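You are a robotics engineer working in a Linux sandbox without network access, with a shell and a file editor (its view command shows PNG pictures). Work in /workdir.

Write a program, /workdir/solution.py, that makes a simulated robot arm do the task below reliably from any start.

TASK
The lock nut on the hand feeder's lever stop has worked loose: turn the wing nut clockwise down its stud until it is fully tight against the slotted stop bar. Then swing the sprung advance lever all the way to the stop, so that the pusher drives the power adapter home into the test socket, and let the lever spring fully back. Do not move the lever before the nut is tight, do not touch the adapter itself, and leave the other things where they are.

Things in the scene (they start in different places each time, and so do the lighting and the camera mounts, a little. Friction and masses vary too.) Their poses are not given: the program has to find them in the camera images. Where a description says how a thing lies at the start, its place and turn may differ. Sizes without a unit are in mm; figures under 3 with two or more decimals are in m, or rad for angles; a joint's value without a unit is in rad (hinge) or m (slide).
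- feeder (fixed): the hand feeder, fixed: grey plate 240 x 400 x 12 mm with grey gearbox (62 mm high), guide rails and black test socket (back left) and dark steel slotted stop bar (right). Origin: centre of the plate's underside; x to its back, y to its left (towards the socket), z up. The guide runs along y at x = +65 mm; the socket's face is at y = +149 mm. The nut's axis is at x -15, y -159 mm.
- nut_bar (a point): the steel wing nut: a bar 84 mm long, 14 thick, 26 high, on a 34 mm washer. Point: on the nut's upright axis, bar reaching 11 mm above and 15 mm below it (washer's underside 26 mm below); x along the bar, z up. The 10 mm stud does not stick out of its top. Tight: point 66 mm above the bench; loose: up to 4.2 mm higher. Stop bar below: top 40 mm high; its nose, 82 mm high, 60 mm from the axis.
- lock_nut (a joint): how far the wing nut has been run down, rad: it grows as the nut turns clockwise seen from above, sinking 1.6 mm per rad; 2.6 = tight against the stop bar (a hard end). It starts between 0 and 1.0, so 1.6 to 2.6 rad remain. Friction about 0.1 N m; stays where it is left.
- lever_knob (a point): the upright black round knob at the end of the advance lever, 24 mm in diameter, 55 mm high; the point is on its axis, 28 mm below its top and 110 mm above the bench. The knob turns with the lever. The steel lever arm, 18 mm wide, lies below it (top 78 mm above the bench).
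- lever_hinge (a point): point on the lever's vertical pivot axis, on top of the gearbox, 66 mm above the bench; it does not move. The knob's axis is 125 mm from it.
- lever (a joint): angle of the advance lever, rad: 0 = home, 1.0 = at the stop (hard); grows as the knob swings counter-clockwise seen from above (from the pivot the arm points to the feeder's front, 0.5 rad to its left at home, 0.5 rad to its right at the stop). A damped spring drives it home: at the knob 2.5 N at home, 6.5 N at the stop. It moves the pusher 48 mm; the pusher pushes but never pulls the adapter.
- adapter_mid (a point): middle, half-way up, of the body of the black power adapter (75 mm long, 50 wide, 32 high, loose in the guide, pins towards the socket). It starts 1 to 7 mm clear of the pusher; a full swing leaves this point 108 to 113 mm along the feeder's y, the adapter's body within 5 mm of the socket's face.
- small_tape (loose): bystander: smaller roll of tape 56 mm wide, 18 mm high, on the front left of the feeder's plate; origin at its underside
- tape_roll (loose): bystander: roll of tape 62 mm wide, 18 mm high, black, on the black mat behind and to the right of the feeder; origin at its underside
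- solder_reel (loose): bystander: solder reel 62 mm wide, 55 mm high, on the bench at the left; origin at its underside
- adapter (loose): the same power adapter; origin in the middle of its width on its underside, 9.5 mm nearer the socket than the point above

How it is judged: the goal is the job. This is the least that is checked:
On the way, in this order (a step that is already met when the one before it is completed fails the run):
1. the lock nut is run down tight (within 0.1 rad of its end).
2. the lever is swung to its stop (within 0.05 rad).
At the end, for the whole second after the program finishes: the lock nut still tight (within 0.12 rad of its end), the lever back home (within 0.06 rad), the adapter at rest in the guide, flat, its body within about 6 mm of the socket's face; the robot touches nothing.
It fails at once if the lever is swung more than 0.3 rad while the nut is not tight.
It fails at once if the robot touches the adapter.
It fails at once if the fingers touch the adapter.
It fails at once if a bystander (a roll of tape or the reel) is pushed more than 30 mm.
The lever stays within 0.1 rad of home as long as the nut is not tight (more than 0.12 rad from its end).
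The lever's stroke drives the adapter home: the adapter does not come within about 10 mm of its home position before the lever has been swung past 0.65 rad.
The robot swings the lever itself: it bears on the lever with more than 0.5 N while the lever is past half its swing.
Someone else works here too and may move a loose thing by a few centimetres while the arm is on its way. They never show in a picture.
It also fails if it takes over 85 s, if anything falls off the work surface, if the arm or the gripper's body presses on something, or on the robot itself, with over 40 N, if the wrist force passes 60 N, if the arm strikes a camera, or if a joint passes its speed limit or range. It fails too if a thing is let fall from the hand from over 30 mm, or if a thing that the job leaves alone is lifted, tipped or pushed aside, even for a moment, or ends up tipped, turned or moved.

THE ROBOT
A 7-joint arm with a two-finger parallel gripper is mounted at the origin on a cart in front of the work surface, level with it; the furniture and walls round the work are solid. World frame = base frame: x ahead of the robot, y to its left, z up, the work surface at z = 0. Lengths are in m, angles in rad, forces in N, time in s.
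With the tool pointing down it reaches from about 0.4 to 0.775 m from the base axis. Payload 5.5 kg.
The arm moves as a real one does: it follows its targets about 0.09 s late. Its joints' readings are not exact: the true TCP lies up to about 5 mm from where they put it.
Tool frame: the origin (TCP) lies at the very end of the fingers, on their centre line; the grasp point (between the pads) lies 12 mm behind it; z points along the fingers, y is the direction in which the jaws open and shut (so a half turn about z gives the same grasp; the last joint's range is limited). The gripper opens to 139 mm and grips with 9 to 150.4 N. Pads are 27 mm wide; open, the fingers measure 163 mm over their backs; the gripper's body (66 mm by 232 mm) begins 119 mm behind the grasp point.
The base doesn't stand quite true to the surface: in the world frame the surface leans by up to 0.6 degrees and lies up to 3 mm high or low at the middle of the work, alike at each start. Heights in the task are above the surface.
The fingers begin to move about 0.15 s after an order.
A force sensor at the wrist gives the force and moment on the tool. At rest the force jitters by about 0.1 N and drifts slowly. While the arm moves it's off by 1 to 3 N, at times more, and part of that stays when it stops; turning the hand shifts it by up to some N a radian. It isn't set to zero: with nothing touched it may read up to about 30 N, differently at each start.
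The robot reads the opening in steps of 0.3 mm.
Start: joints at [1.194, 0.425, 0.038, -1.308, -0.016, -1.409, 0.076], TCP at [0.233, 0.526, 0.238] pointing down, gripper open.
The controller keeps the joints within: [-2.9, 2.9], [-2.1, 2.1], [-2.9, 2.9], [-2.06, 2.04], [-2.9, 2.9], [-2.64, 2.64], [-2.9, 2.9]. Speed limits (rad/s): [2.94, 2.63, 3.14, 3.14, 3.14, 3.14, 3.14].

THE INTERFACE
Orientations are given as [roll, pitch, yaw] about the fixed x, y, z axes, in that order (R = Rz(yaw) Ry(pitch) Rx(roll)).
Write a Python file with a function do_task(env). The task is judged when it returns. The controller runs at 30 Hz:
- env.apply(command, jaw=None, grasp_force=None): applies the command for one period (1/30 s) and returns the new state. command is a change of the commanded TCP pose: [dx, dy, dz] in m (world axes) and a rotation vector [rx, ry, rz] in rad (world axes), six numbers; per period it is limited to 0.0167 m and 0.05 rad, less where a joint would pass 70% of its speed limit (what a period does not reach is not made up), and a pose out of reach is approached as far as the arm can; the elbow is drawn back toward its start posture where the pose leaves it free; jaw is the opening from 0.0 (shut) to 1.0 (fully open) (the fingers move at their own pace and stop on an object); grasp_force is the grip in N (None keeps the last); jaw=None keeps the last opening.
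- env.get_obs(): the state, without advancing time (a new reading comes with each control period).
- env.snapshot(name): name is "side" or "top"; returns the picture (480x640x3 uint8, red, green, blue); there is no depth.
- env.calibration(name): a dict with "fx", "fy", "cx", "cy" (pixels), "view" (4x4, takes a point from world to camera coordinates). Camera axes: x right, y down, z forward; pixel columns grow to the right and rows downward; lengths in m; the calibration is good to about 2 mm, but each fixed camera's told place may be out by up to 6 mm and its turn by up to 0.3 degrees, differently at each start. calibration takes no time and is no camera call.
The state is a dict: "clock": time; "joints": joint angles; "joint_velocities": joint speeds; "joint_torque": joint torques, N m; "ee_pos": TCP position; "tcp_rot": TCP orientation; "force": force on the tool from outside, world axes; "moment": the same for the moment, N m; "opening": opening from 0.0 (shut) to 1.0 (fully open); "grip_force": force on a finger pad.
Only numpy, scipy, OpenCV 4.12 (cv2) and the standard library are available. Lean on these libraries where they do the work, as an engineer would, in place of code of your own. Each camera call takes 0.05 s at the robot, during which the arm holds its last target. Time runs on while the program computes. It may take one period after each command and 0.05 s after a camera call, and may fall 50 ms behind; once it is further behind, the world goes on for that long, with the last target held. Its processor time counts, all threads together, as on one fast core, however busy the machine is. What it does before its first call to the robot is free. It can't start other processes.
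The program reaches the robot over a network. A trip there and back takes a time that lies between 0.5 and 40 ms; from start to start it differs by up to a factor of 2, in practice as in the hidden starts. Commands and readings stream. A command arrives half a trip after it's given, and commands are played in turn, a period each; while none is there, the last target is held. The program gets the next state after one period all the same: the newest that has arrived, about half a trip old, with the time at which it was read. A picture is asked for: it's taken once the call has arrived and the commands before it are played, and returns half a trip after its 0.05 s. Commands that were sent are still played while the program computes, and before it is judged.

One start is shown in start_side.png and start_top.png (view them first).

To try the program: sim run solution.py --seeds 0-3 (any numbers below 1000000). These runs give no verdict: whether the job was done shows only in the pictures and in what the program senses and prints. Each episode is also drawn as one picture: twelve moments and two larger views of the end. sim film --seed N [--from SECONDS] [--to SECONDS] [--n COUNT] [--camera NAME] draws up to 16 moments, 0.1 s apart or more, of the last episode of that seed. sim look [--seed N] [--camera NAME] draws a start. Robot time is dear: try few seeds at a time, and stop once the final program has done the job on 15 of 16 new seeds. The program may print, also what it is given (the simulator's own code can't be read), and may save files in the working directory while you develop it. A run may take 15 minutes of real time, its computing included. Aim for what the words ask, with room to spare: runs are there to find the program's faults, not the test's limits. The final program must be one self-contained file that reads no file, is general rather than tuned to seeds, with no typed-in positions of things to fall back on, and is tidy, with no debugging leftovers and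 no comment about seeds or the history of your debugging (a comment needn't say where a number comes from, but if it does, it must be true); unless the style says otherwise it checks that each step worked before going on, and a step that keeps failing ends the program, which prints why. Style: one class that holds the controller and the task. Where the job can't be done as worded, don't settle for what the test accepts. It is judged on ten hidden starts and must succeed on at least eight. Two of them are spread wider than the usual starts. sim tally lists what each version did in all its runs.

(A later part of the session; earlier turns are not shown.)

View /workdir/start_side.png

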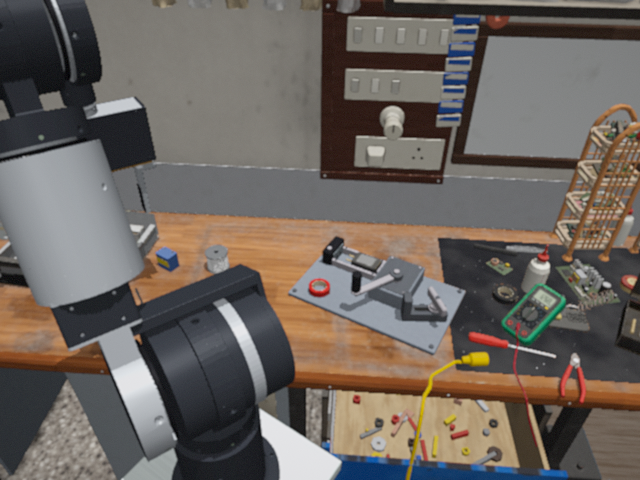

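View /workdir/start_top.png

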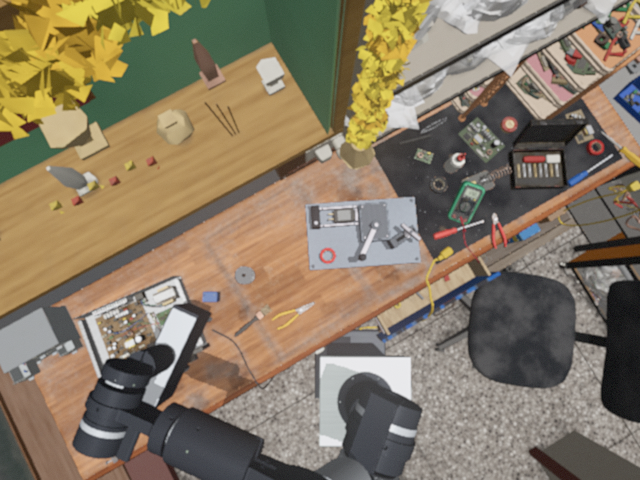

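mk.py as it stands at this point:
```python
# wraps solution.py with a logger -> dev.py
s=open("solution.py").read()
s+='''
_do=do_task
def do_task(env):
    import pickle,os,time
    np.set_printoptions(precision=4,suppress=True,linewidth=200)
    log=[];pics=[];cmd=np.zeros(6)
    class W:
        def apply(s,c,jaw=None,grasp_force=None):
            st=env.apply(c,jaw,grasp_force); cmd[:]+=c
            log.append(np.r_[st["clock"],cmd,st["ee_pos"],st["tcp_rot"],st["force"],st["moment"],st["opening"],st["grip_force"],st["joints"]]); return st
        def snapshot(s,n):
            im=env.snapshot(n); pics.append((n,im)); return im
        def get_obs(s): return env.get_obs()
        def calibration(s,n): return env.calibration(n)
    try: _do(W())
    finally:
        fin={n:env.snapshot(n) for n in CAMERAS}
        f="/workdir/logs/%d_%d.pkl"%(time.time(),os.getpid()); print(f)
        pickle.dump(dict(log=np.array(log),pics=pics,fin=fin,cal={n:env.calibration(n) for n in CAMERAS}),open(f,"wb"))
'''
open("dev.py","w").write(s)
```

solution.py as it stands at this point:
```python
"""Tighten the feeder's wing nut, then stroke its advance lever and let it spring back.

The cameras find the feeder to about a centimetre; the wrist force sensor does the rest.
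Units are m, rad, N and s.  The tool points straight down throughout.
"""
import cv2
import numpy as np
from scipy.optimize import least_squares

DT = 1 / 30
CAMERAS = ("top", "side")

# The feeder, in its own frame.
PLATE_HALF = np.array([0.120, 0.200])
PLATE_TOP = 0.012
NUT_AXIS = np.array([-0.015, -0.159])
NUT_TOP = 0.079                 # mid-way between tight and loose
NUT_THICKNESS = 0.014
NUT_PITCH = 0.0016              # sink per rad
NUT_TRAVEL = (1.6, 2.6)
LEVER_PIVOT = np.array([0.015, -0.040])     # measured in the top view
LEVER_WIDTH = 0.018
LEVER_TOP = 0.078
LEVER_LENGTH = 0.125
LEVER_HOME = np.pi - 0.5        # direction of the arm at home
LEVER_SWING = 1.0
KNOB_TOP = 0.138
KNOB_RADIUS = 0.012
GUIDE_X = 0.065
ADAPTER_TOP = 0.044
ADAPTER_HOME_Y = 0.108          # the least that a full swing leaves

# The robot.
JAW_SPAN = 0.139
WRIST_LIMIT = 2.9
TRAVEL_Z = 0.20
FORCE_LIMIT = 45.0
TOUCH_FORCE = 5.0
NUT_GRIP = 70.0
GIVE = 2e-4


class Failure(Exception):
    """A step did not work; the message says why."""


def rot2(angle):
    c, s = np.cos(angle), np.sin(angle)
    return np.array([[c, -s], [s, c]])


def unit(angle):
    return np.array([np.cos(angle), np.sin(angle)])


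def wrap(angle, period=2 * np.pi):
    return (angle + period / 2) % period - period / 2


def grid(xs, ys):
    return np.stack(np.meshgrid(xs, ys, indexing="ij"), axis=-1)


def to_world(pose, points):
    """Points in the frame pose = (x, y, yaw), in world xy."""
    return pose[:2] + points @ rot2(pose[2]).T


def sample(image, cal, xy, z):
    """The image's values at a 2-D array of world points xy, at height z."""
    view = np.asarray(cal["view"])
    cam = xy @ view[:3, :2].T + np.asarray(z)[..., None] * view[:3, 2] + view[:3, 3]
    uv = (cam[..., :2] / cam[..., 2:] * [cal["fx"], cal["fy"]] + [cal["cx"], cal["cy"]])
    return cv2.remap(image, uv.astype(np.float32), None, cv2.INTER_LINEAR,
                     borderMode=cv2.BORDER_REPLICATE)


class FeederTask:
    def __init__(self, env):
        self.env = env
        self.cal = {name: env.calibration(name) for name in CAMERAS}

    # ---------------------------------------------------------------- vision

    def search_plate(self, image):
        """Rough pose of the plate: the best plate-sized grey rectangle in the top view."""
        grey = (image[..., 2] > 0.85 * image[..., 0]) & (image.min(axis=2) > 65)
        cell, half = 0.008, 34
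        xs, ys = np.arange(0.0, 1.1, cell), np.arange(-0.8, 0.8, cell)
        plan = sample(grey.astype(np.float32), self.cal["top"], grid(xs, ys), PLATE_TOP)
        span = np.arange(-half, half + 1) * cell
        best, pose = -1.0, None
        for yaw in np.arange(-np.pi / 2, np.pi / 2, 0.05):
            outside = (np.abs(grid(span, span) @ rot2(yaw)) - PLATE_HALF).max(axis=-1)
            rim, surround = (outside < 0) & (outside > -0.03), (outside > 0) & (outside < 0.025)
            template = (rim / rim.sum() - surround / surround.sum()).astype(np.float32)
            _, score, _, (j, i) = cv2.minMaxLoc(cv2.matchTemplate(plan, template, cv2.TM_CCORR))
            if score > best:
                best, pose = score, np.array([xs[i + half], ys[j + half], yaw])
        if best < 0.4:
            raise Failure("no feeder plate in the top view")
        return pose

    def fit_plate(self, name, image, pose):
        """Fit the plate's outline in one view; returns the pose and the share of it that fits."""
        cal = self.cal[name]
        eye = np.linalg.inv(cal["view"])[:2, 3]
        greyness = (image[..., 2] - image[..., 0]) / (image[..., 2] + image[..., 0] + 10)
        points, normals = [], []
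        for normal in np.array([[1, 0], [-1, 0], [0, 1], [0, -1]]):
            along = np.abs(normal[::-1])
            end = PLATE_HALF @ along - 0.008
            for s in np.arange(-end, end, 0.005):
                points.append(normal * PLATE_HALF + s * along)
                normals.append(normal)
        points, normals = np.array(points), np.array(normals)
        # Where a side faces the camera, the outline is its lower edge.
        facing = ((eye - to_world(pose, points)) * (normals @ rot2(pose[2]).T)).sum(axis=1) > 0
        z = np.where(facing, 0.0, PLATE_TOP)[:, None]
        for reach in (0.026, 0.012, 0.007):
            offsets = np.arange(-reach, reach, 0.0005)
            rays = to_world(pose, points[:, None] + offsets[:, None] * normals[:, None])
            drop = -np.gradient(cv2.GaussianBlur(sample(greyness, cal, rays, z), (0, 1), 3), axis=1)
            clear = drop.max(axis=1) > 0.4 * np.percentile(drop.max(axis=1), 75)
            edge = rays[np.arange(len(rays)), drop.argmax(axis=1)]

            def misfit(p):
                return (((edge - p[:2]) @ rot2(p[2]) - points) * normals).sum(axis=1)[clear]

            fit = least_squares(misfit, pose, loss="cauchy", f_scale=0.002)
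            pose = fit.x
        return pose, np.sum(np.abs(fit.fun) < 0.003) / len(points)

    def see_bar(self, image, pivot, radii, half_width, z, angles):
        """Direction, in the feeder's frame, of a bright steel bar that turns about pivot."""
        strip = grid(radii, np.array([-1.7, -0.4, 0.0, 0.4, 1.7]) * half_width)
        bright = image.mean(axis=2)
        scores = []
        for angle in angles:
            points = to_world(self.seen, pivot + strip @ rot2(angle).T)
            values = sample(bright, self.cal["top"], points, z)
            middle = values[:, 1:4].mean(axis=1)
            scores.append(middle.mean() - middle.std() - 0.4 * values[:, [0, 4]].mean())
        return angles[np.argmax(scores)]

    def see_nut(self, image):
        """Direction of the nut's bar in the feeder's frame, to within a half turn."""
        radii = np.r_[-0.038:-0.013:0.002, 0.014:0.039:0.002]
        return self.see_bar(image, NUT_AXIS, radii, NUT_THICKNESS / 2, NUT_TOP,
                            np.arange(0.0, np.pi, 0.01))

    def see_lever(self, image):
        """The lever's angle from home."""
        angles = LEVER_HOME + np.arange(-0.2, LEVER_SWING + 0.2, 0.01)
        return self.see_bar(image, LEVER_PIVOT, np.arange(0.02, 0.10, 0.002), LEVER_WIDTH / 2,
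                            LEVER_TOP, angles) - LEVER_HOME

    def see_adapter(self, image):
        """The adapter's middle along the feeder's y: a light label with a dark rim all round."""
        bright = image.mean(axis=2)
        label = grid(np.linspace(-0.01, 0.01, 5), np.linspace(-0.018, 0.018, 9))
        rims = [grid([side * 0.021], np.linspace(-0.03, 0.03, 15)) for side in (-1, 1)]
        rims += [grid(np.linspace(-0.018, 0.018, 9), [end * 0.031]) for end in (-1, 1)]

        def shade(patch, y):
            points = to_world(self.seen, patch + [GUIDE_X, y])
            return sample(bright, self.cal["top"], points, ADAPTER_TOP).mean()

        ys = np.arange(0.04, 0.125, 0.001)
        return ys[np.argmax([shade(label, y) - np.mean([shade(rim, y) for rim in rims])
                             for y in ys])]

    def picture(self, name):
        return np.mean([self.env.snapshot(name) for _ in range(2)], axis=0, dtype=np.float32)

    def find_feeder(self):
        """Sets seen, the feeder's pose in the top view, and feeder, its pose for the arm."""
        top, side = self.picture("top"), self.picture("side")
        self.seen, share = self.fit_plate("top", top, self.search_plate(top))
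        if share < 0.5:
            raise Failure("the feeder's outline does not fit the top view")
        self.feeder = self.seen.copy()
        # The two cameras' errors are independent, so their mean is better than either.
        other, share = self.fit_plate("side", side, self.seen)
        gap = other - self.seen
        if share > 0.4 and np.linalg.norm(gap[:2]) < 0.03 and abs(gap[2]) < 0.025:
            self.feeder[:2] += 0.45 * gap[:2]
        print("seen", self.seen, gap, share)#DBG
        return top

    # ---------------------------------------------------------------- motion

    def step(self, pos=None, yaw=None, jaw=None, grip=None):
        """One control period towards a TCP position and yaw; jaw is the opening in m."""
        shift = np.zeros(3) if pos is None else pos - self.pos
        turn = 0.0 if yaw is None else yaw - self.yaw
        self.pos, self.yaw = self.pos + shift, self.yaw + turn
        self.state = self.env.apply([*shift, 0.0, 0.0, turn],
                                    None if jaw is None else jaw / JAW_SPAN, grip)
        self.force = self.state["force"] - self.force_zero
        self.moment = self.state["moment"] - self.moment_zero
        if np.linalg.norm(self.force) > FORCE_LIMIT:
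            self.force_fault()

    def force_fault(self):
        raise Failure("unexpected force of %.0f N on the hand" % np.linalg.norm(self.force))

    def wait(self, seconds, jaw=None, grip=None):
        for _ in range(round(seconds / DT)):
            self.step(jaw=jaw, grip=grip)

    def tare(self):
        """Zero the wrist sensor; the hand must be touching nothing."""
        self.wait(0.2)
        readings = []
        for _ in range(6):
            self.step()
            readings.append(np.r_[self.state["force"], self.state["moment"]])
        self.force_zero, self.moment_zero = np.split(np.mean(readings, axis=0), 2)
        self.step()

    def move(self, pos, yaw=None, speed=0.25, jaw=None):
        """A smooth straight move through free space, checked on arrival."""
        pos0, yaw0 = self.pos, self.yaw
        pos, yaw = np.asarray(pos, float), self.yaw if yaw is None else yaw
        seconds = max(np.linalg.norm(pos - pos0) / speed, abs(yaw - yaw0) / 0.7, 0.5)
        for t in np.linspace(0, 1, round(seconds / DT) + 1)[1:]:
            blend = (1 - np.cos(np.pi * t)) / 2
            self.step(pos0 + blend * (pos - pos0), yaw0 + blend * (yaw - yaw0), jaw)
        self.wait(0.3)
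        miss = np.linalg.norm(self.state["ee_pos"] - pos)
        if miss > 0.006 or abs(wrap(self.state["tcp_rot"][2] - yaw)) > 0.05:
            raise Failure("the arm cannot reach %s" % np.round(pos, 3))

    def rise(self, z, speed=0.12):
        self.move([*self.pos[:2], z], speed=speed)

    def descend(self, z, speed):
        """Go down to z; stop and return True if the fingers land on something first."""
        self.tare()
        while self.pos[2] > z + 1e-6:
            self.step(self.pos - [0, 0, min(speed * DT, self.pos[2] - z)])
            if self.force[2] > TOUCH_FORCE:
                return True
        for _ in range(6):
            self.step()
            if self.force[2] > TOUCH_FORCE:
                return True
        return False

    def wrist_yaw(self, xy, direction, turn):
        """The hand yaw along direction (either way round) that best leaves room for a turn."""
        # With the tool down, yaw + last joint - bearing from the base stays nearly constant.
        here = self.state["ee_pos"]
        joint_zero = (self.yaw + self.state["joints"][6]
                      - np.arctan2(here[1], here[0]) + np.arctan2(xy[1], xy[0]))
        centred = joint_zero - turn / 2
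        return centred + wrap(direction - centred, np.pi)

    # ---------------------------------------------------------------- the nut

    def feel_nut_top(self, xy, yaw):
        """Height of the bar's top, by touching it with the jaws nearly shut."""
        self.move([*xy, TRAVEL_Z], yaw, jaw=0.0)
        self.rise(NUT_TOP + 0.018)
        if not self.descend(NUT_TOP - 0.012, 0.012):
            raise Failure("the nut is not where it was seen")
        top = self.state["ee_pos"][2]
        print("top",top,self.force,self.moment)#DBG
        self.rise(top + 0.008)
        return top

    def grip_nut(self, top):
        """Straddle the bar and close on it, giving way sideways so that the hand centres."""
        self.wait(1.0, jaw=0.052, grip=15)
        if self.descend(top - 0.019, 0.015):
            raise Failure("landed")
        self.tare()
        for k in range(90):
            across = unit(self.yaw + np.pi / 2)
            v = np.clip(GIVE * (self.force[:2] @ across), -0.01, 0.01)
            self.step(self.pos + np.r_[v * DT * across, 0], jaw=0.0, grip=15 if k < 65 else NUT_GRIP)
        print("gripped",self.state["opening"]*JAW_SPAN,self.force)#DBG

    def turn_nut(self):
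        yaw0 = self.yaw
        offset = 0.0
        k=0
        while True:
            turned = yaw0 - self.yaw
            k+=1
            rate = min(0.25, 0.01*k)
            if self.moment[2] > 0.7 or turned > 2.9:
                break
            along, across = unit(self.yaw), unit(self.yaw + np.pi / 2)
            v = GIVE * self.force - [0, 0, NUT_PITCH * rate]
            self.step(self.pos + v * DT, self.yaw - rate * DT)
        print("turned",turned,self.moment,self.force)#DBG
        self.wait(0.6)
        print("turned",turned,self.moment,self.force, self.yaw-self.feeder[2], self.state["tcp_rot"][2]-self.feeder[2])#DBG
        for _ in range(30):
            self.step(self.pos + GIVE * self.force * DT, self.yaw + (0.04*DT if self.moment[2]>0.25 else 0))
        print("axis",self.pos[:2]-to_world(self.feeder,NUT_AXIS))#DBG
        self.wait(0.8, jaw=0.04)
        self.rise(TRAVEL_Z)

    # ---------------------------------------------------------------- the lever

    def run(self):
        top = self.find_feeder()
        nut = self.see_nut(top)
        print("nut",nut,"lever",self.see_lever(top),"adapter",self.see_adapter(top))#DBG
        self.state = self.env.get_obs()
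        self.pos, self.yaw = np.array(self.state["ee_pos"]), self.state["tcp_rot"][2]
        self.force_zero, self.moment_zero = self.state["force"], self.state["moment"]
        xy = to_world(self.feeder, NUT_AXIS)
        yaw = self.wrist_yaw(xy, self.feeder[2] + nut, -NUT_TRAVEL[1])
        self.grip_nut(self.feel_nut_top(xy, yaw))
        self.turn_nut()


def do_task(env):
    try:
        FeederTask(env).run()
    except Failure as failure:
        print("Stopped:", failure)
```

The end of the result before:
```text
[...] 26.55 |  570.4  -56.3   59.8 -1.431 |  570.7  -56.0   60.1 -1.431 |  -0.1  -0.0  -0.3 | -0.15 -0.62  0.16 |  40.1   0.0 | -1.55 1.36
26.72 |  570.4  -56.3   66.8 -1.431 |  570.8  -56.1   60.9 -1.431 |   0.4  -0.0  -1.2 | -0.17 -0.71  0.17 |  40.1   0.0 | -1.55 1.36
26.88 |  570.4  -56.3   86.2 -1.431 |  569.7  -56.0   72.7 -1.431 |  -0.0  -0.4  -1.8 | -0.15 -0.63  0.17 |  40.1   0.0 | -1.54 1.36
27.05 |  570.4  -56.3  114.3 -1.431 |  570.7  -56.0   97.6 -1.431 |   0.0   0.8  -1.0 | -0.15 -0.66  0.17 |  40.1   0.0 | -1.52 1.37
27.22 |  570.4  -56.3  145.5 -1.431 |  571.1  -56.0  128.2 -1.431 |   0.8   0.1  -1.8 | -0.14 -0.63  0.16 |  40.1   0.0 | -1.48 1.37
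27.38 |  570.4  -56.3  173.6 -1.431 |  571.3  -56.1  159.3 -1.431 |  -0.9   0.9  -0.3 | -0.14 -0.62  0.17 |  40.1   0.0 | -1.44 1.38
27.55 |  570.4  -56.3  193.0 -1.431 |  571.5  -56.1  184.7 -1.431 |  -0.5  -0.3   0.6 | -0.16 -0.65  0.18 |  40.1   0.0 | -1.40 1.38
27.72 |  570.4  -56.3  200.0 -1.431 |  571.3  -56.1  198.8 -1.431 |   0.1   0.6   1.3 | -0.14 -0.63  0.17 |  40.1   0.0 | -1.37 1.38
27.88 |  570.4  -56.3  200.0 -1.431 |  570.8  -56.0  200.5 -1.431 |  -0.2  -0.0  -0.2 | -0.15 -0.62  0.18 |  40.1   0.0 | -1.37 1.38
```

```bash
cd /workdir; python3 - <<'E'
s=open("solution.py").read()
i=s.index("    # ---------------------------------------------------------------- motion")
s=s[:i]+'''    # ---------------------------------------------------------------- motion

    def step(self, pos=None, yaw=None, jaw=None, grip=None):
        """One control period towards a TCP position and yaw; jaw is the opening in m."""
        shift = np.zeros(3) if pos is None else pos - self.pos
        turn = 0.0 if yaw is None else yaw - self.yaw
        self.pos, self.yaw = self.pos + shift, self.yaw + turn
        self.state = self.env.apply([*shift, 0.0, 0.0, turn],
                                    None if jaw is None else jaw / JAW_SPAN, grip)
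        self.force = self.state["force"] - self.force_zero
        self.torque = self.state["moment"][2] - self.torque_zero
        if self.guarded and np.linalg.norm(self.force) > FORCE_LIMIT:
            raise Failure("unexpected force of %.0f N on the hand" % np.linalg.norm(self.force))

    def wait(self, seconds, jaw=None, grip=None):
        for _ in range(round(seconds / DT)):
            self.step(jaw=jaw, grip=grip)

    def comply(self, turn_rate=0.0, jaw=None, grip=None):
        """One period on the nut: turn at turn_rate, follow the thread, give way to forces."""
        velocity = np.clip(GIVE * self.force, -0.012, 0.012) + [0, 0, NUT_PITCH * turn_rate]
        self.step(self.pos + velocity * DT, self.yaw + turn_rate * DT, jaw, grip)

    def tare(self):
        """Zero the wrist sensor; the hand must be at rest and touching nothing."""
        readings = []
        for _ in range(8):
            self.step()
            readings.append([*self.state["force"], self.state["moment"][2]])
        mean = np.mean(readings, axis=0)
        self.force_zero, self.torque_zero = mean[:3], mean[3]
        self.step()

    def move(self, pos, yaw=None, speed=0.25, jaw=None):
        """A smooth straight move through free space, checked on arrival."""
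        pos0, yaw0 = self.pos, self.yaw
        pos, yaw = np.asarray(pos, float), self.yaw if yaw is None else yaw
        seconds = max(np.linalg.norm(pos - pos0) / speed, abs(yaw - yaw0) / 0.7, 0.4)
        for t in np.linspace(0, 1, round(seconds / DT) + 1)[1:]:
            blend = (1 - np.cos(np.pi * t)) / 2
            self.step(pos0 + blend * (pos - pos0), yaw0 + blend * (yaw - yaw0), jaw)
        self.wait(0.3)
        miss = np.linalg.norm(self.state["ee_pos"] - pos)
        if miss > 0.006 or abs(wrap(self.state["tcp_rot"][2] - yaw)) > 0.05:
            self.adopt_pose()
            raise Failure("the arm cannot reach %s" % np.round(pos, 3))

    def adopt_pose(self):
        """Take the resting arm's pose as the commanded one."""
        self.pos = np.array(self.state["ee_pos"])
        self.yaw += wrap(self.state["tcp_rot"][2] - self.yaw)

    def move_z(self, z):
        self.move([*self.pos[:2], z], speed=0.12)

    def descend(self, z, speed):
        """Go down to z.  If the fingers land first, back off and return the height they met."""
        self.tare()
        for _ in range(int((self.pos[2] - z) / (speed * DT)) + 6):
            self.step(np.r_[self.pos[:2], max(z, self.pos[2] - speed * DT)])
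            if self.force[2] > TOUCH_FORCE:
                height = self.state["ee_pos"][2]
                self.step(np.r_[self.pos[:2], height + 0.001])
                self.move_z(height + 0.008)
                return height
        return None

    def withdraw(self):
        """Let go of whatever is between the jaws and rise clear of the feeder."""
        self.guarded = False
        self.wait(0.5, jaw=STRADDLE)
        self.move_z(TRAVEL_Z)
        self.guarded = True

    def wrist_yaw(self, xy, direction, turn):
        """The hand yaw along direction (either way round) that best leaves room for a turn."""
        # With the tool down, yaw + last joint - bearing from the base stays nearly constant.
        joint_zero = (self.yaw + self.state["joints"][6]
                      - np.arctan2(self.pos[1], self.pos[0]) + np.arctan2(xy[1], xy[0]))
        centred = joint_zero - turn / 2
        return centred + wrap(direction - centred, np.pi)

    # ---------------------------------------------------------------- the nut

    def grip_nut(self, sideways):
        """Feel for the bar's top, straddle it and close on it, letting it centre the hand."""
        xy = to_world(self.feeder, NUT_AXIS) + sideways * unit(self.nut_yaw + np.pi / 2)
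        yaw = self.wrist_yaw(xy, self.nut_yaw, self.nut_turned - NUT_TRAVEL[1])
        self.move([*xy, TRAVEL_Z], yaw, jaw=0.0)
        self.move_z(NUT_TOP + 0.016)
        top = self.descend(NUT_TOP - 0.011, 0.007)
        if top is None:
            raise Failure("the fingers did not find the nut's bar")
        self.wait(0.6, jaw=STRADDLE, grip=CENTRING_GRIP)
        if self.descend(top - 0.019, 0.012) is not None:
            raise Failure("a finger landed on something beside the nut")
        self.tare()
        # The jaws shut in steps small enough for the hand to give way as one pad meets the bar.
        for jaw in np.r_[np.linspace(STRADDLE, 0.008, 54), np.zeros(24)]:
            self.comply(jaw=jaw)
        for _ in range(12):
            self.comply(grip=NUT_GRIP)
        print("top",top,"gripped",self.state["opening"]*JAW_SPAN,self.force)#DBG
        self.check_grip()
        return top

    def check_grip(self):
        if abs(self.state["opening"] * JAW_SPAN - NUT_THICKNESS) > 0.003:
            raise Failure("the jaws are not flat on the nut's bar")

    def turn_nut(self):
        """Turn clockwise to the hard end; returns the hand's path as rows (x, y, yaw)."""
        path, torques, rate = [], [], 0.0
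        while True:
            # The running torque, sensor drift included, is that of a moment ago.
            running = np.median(torques[-45:-15]) if len(torques) > 30 else 0.15
            if self.torque > running + TIGHT_TORQUE:
                break
            if self.nut_turned > NUT_TRAVEL[1] + 0.4:
                raise Failure("the nut turns without coming tight")
            if self.state["joints"][6] > WRIST_LIMIT - 0.1:
                raise Failure("the wrist has run out of travel")
            self.check_grip()
            rate = min(rate + 0.01, TURN_RATE)
            self.comply(-rate)
            self.nut_turned += rate * DT
            self.nut_yaw = self.yaw
            torques.append(self.torque)
            path.append([*self.state["ee_pos"][:2], self.yaw + wrap(self.state["tcp_rot"][2] - self.yaw)])
        for _ in range(15):
            self.comply()
        print("turned",self.nut_turned,running,self.torque,self.force, wrap(self.yaw-self.feeder[2],np.pi))#DBG
        self.check_grip()
        if self.torque < running + 0.7 * TIGHT_TORQUE:
            raise Failure("the nut did not hold the tightening torque")
        if self.nut_turned < NUT_TRAVEL[0] - 0.3:
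            raise Failure("the nut jammed after only %.2f rad" % self.nut_turned)
        # Unwind the wrist, stopping short of a torque that could turn the nut back.
        for _ in range(15):
            self.comply(-0.0 + (0.04 if self.torque > running + 0.4 else 0.0))
        return np.array(path)

    def tighten_nut(self, attempt):
        top = self.grip_nut(NUT_SEARCH[attempt])
        turned_before = self.nut_turned
        path = self.turn_nut()
        self.withdraw()
        # The hand has circled the nut's true axis, which places the feeder in the arm's own terms.
        turn = self.nut_turned - turned_before
        self.bench_z = top - NUT_PITCH * turn - NUT_TIGHT_TOP
        if turn > 1.0:
            rows = np.vstack([np.hstack([np.eye(2), rot2(yaw)]) for yaw in path[:, 2]])
            fit = np.linalg.lstsq(rows, path[:, :2].ravel(), rcond=None)[0]
            print("axis err fused",fit[:2]-to_world(self.feeder,NUT_AXIS),"top",fit[:2]-to_world(self.seen,NUT_AXIS),"e",fit[2:],"z",self.bench_z)#DBG
            self.feeder[:2] += fit[:2] - to_world(self.feeder, NUT_AXIS)

    # ---------------------------------------------------------------- the lever

    def lever_pose(self, angle):
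        """TCP xy and the arm's direction with the pushing pad on the knob at this lever angle."""
        direction = self.feeder[2] + LEVER_HOME + angle
        xy = to_world(self.feeder, LEVER_PIVOT) + rot2(direction) @ [LEVER_LENGTH, KNOB_PLAY]
        return xy, direction

    def swing(self, angle, rate):
        """One period along the knob's arc; returns the new angle and the push on the knob."""
        angle += rate * DT
        xy, direction = self.lever_pose(angle)
        self.step(np.r_[xy, self.pos[2]], self.yaw + rate * DT)
        return angle, -self.force[:2] @ unit(direction + np.pi / 2)

    def stroke_lever(self):
        """With the knob loose between the jaws, push it to the stop and let it come back."""
        start = -KNOB_PLAY / LEVER_LENGTH       # here the knob is mid-way between the pads
        xy, direction = self.lever_pose(start)
        self.move([*xy, TRAVEL_Z], self.wrist_yaw(xy, direction, LEVER_SWING), jaw=STRADDLE)
        self.move_z(self.bench_z + KNOB_TOP + 0.012)
        if self.descend(self.bench_z + KNOB_TOP - 0.035, 0.02) is not None:
            raise Failure("a finger landed on the lever's knob")
        self.tare()

        angle, rate, push = start, 0.0, 0.0
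        while push < STOP_FORCE and angle < LEVER_SWING + 0.2:
            rate = min(rate + 0.02, np.interp(angle, [0.7, 0.9], [0.3, 0.07]))
            angle, push = self.swing(angle, rate)
        for _ in range(12):
            angle, push = self.swing(angle, 0.0)
        xy, direction = self.lever_pose(angle)
        reached = angle + (self.state["ee_pos"][:2] - xy) @ unit(direction + np.pi / 2) / LEVER_LENGTH
        print("lever",angle,reached,push,self.force,self.torque)#DBG
        at_stop = push > 0.7 * STOP_FORCE and abs(reached - LEVER_SWING) < 0.1

        # The pad only gives way: it is the spring that takes the lever home.
        rate = 0.0
        while angle > start:
            rate = min(rate + 0.02, np.interp(angle, [start, start + 0.15], [0.1, 0.35]))
            angle, _ = self.swing(angle, -rate)
        self.withdraw()
        if not at_stop:
            raise Failure("the lever did not meet its stop (%.0f N at %.2f rad)" % (push, reached))

    def feed_adapter(self, attempt):
        """Stroke the lever, then clear the view and look at the result."""
        self.stroke_lever()
        self.move(*self.home)
        top = self.picture("top")
        adapter, lever = self.see_adapter(top), self.see_lever(top)
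        nut = wrap(self.see_nut(top) + self.seen[2] - self.nut_yaw, np.pi)
        print("adapter",adapter,"lever",lever,"nut",nut)#DBG
        if adapter < ADAPTER_HOME_Y - 0.005:
            raise Failure("the adapter is %.0f mm short" % (1000 * (ADAPTER_HOME_Y - adapter)))
        if abs(lever) > 0.08:
            raise Failure("the lever stands %.2f rad from home" % lever)

    # ---------------------------------------------------------------- the job

    def attempt(self, name, action, tries):
        for attempt in range(tries):
            try:
                return action(attempt)
            except Failure as failure:
                print("%s, try %d: %s" % (name, attempt + 1, failure))
                self.withdraw()
        raise Failure("%s failed %d times" % (name, tries))

    def run(self):
        top = self.find_feeder()
        self.nut_yaw = self.seen[2] + self.see_nut(top)
        print("nut",self.see_nut(top),"lever",self.see_lever(top),"adapter",self.see_adapter(top))#DBG
        self.attempt("tightening the nut", self.tighten_nut, len(NUT_SEARCH))
        self.attempt("feeding the adapter", self.feed_adapter, 2)


def do_task(env):
    try:
        FeederTask(env).run()
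        print("Done: the nut is tight, the adapter is home and the lever is back.")
    except Failure as failure:
        print("Stopped:", failure)
'''
s=s.replace('''        self.cal = {name: env.calibration(name) for name in CAMERAS}
''','''        self.cal = {name: env.calibration(name) for name in CAMERAS}
        self.state = env.get_obs()
        self.pos, self.yaw = np.array(self.state["ee_pos"]), self.state["tcp_rot"][2]   # commanded
        self.home = self.pos, self.yaw
        self.force_zero, self.torque_zero = self.state["force"], self.state["moment"][2]
        self.force, self.torque = np.zeros(3), 0.0
        self.guarded = True         # whether a large force aborts the step
        self.seen = None            # the feeder's (x, y, yaw) according to the top camera
        self.feeder = None          # the best estimate of it for the arm
        self.bench_z = 0.0          # the bench's height as the arm reads it
        self.nut_yaw = None         # direction of the nut's bar in the world
        self.nut_turned = 0.0
''')
a=s.index("FORCE_LIMIT = 45"); b=s.index("class Failure")
s=s[:a]+'''
# How it is handled.
FORCE_LIMIT = 35.0
TOUCH_FORCE = 4.0
GIVE = np.array([7e-4, 7e-4, 2e-4])     # m/s per N; the arm is stiffest along z
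STRADDLE = 0.052                        # opening that passes over the bar and the knob
KNOB_PLAY = STRADDLE / 2 - KNOB_RADIUS
CENTRING_GRIP = 15.0
NUT_GRIP = 70.0
NUT_SEARCH = (0.0, 0.014, -0.014)       # sideways shift of each try
TURN_RATE = 0.28
TIGHT_TORQUE = 0.5                      # N m above the running torque
STOP_FORCE = 16.0


'''+s[b:]
s=s.replace("NUT_TOP = 0.079 ","NUT_TIGHT_TOP = 0.077\nNUT_TOP = 0.079 ")
open("solution.py","w").write(s)
E
python3 mk.py; sim run dev.py --seeds 0
```

```text
seed 0: ran (47.44 s, 0.1 s of it while the program computed)
  peaks (forces smoothed over 0.04 s; joint_speed as a share of its limit): {'wrist_N': 21.16, 'joint_speed': 0.25}
  printed:
    seen [0.5292 0.1214 0.0528] [-0.0072  0.0014 -0.0064] 0.5614754098360656
    nut 0.6900000000000001 lever -0.020000000000000018 adapter 0.06600000000000003
    top 0.082123959366285 gripped 0.013980173035328048 [ 1.4211 -0.5779  4.1411]
    turned 2.254000000000004 0.3608124864519053 1.5566183557226099 [1.1702 0.126  0.4216] -1.5640000000000043
    axis err fused [ 0.0017 -0.0046] top [-0.0015 -0.004 ] e [0.0022 0.    ] z 0.00151755936628499
    lever 1.0413300376357142 1.008471595572982 21.03706933857576 [-10.567   18.249    5.1685] -0.19464773953795678
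    adapter 0.10800000000000007 lever -0.020000000000000018 nut 0.08240734641021152
    Done: the nut is tight, the adapter is home and the lever is back.
    /workdir/logs/1799222402_1097.pkl
seed 0 drawn, picture: /workdir/pics/film_6_0.png
1 run
```

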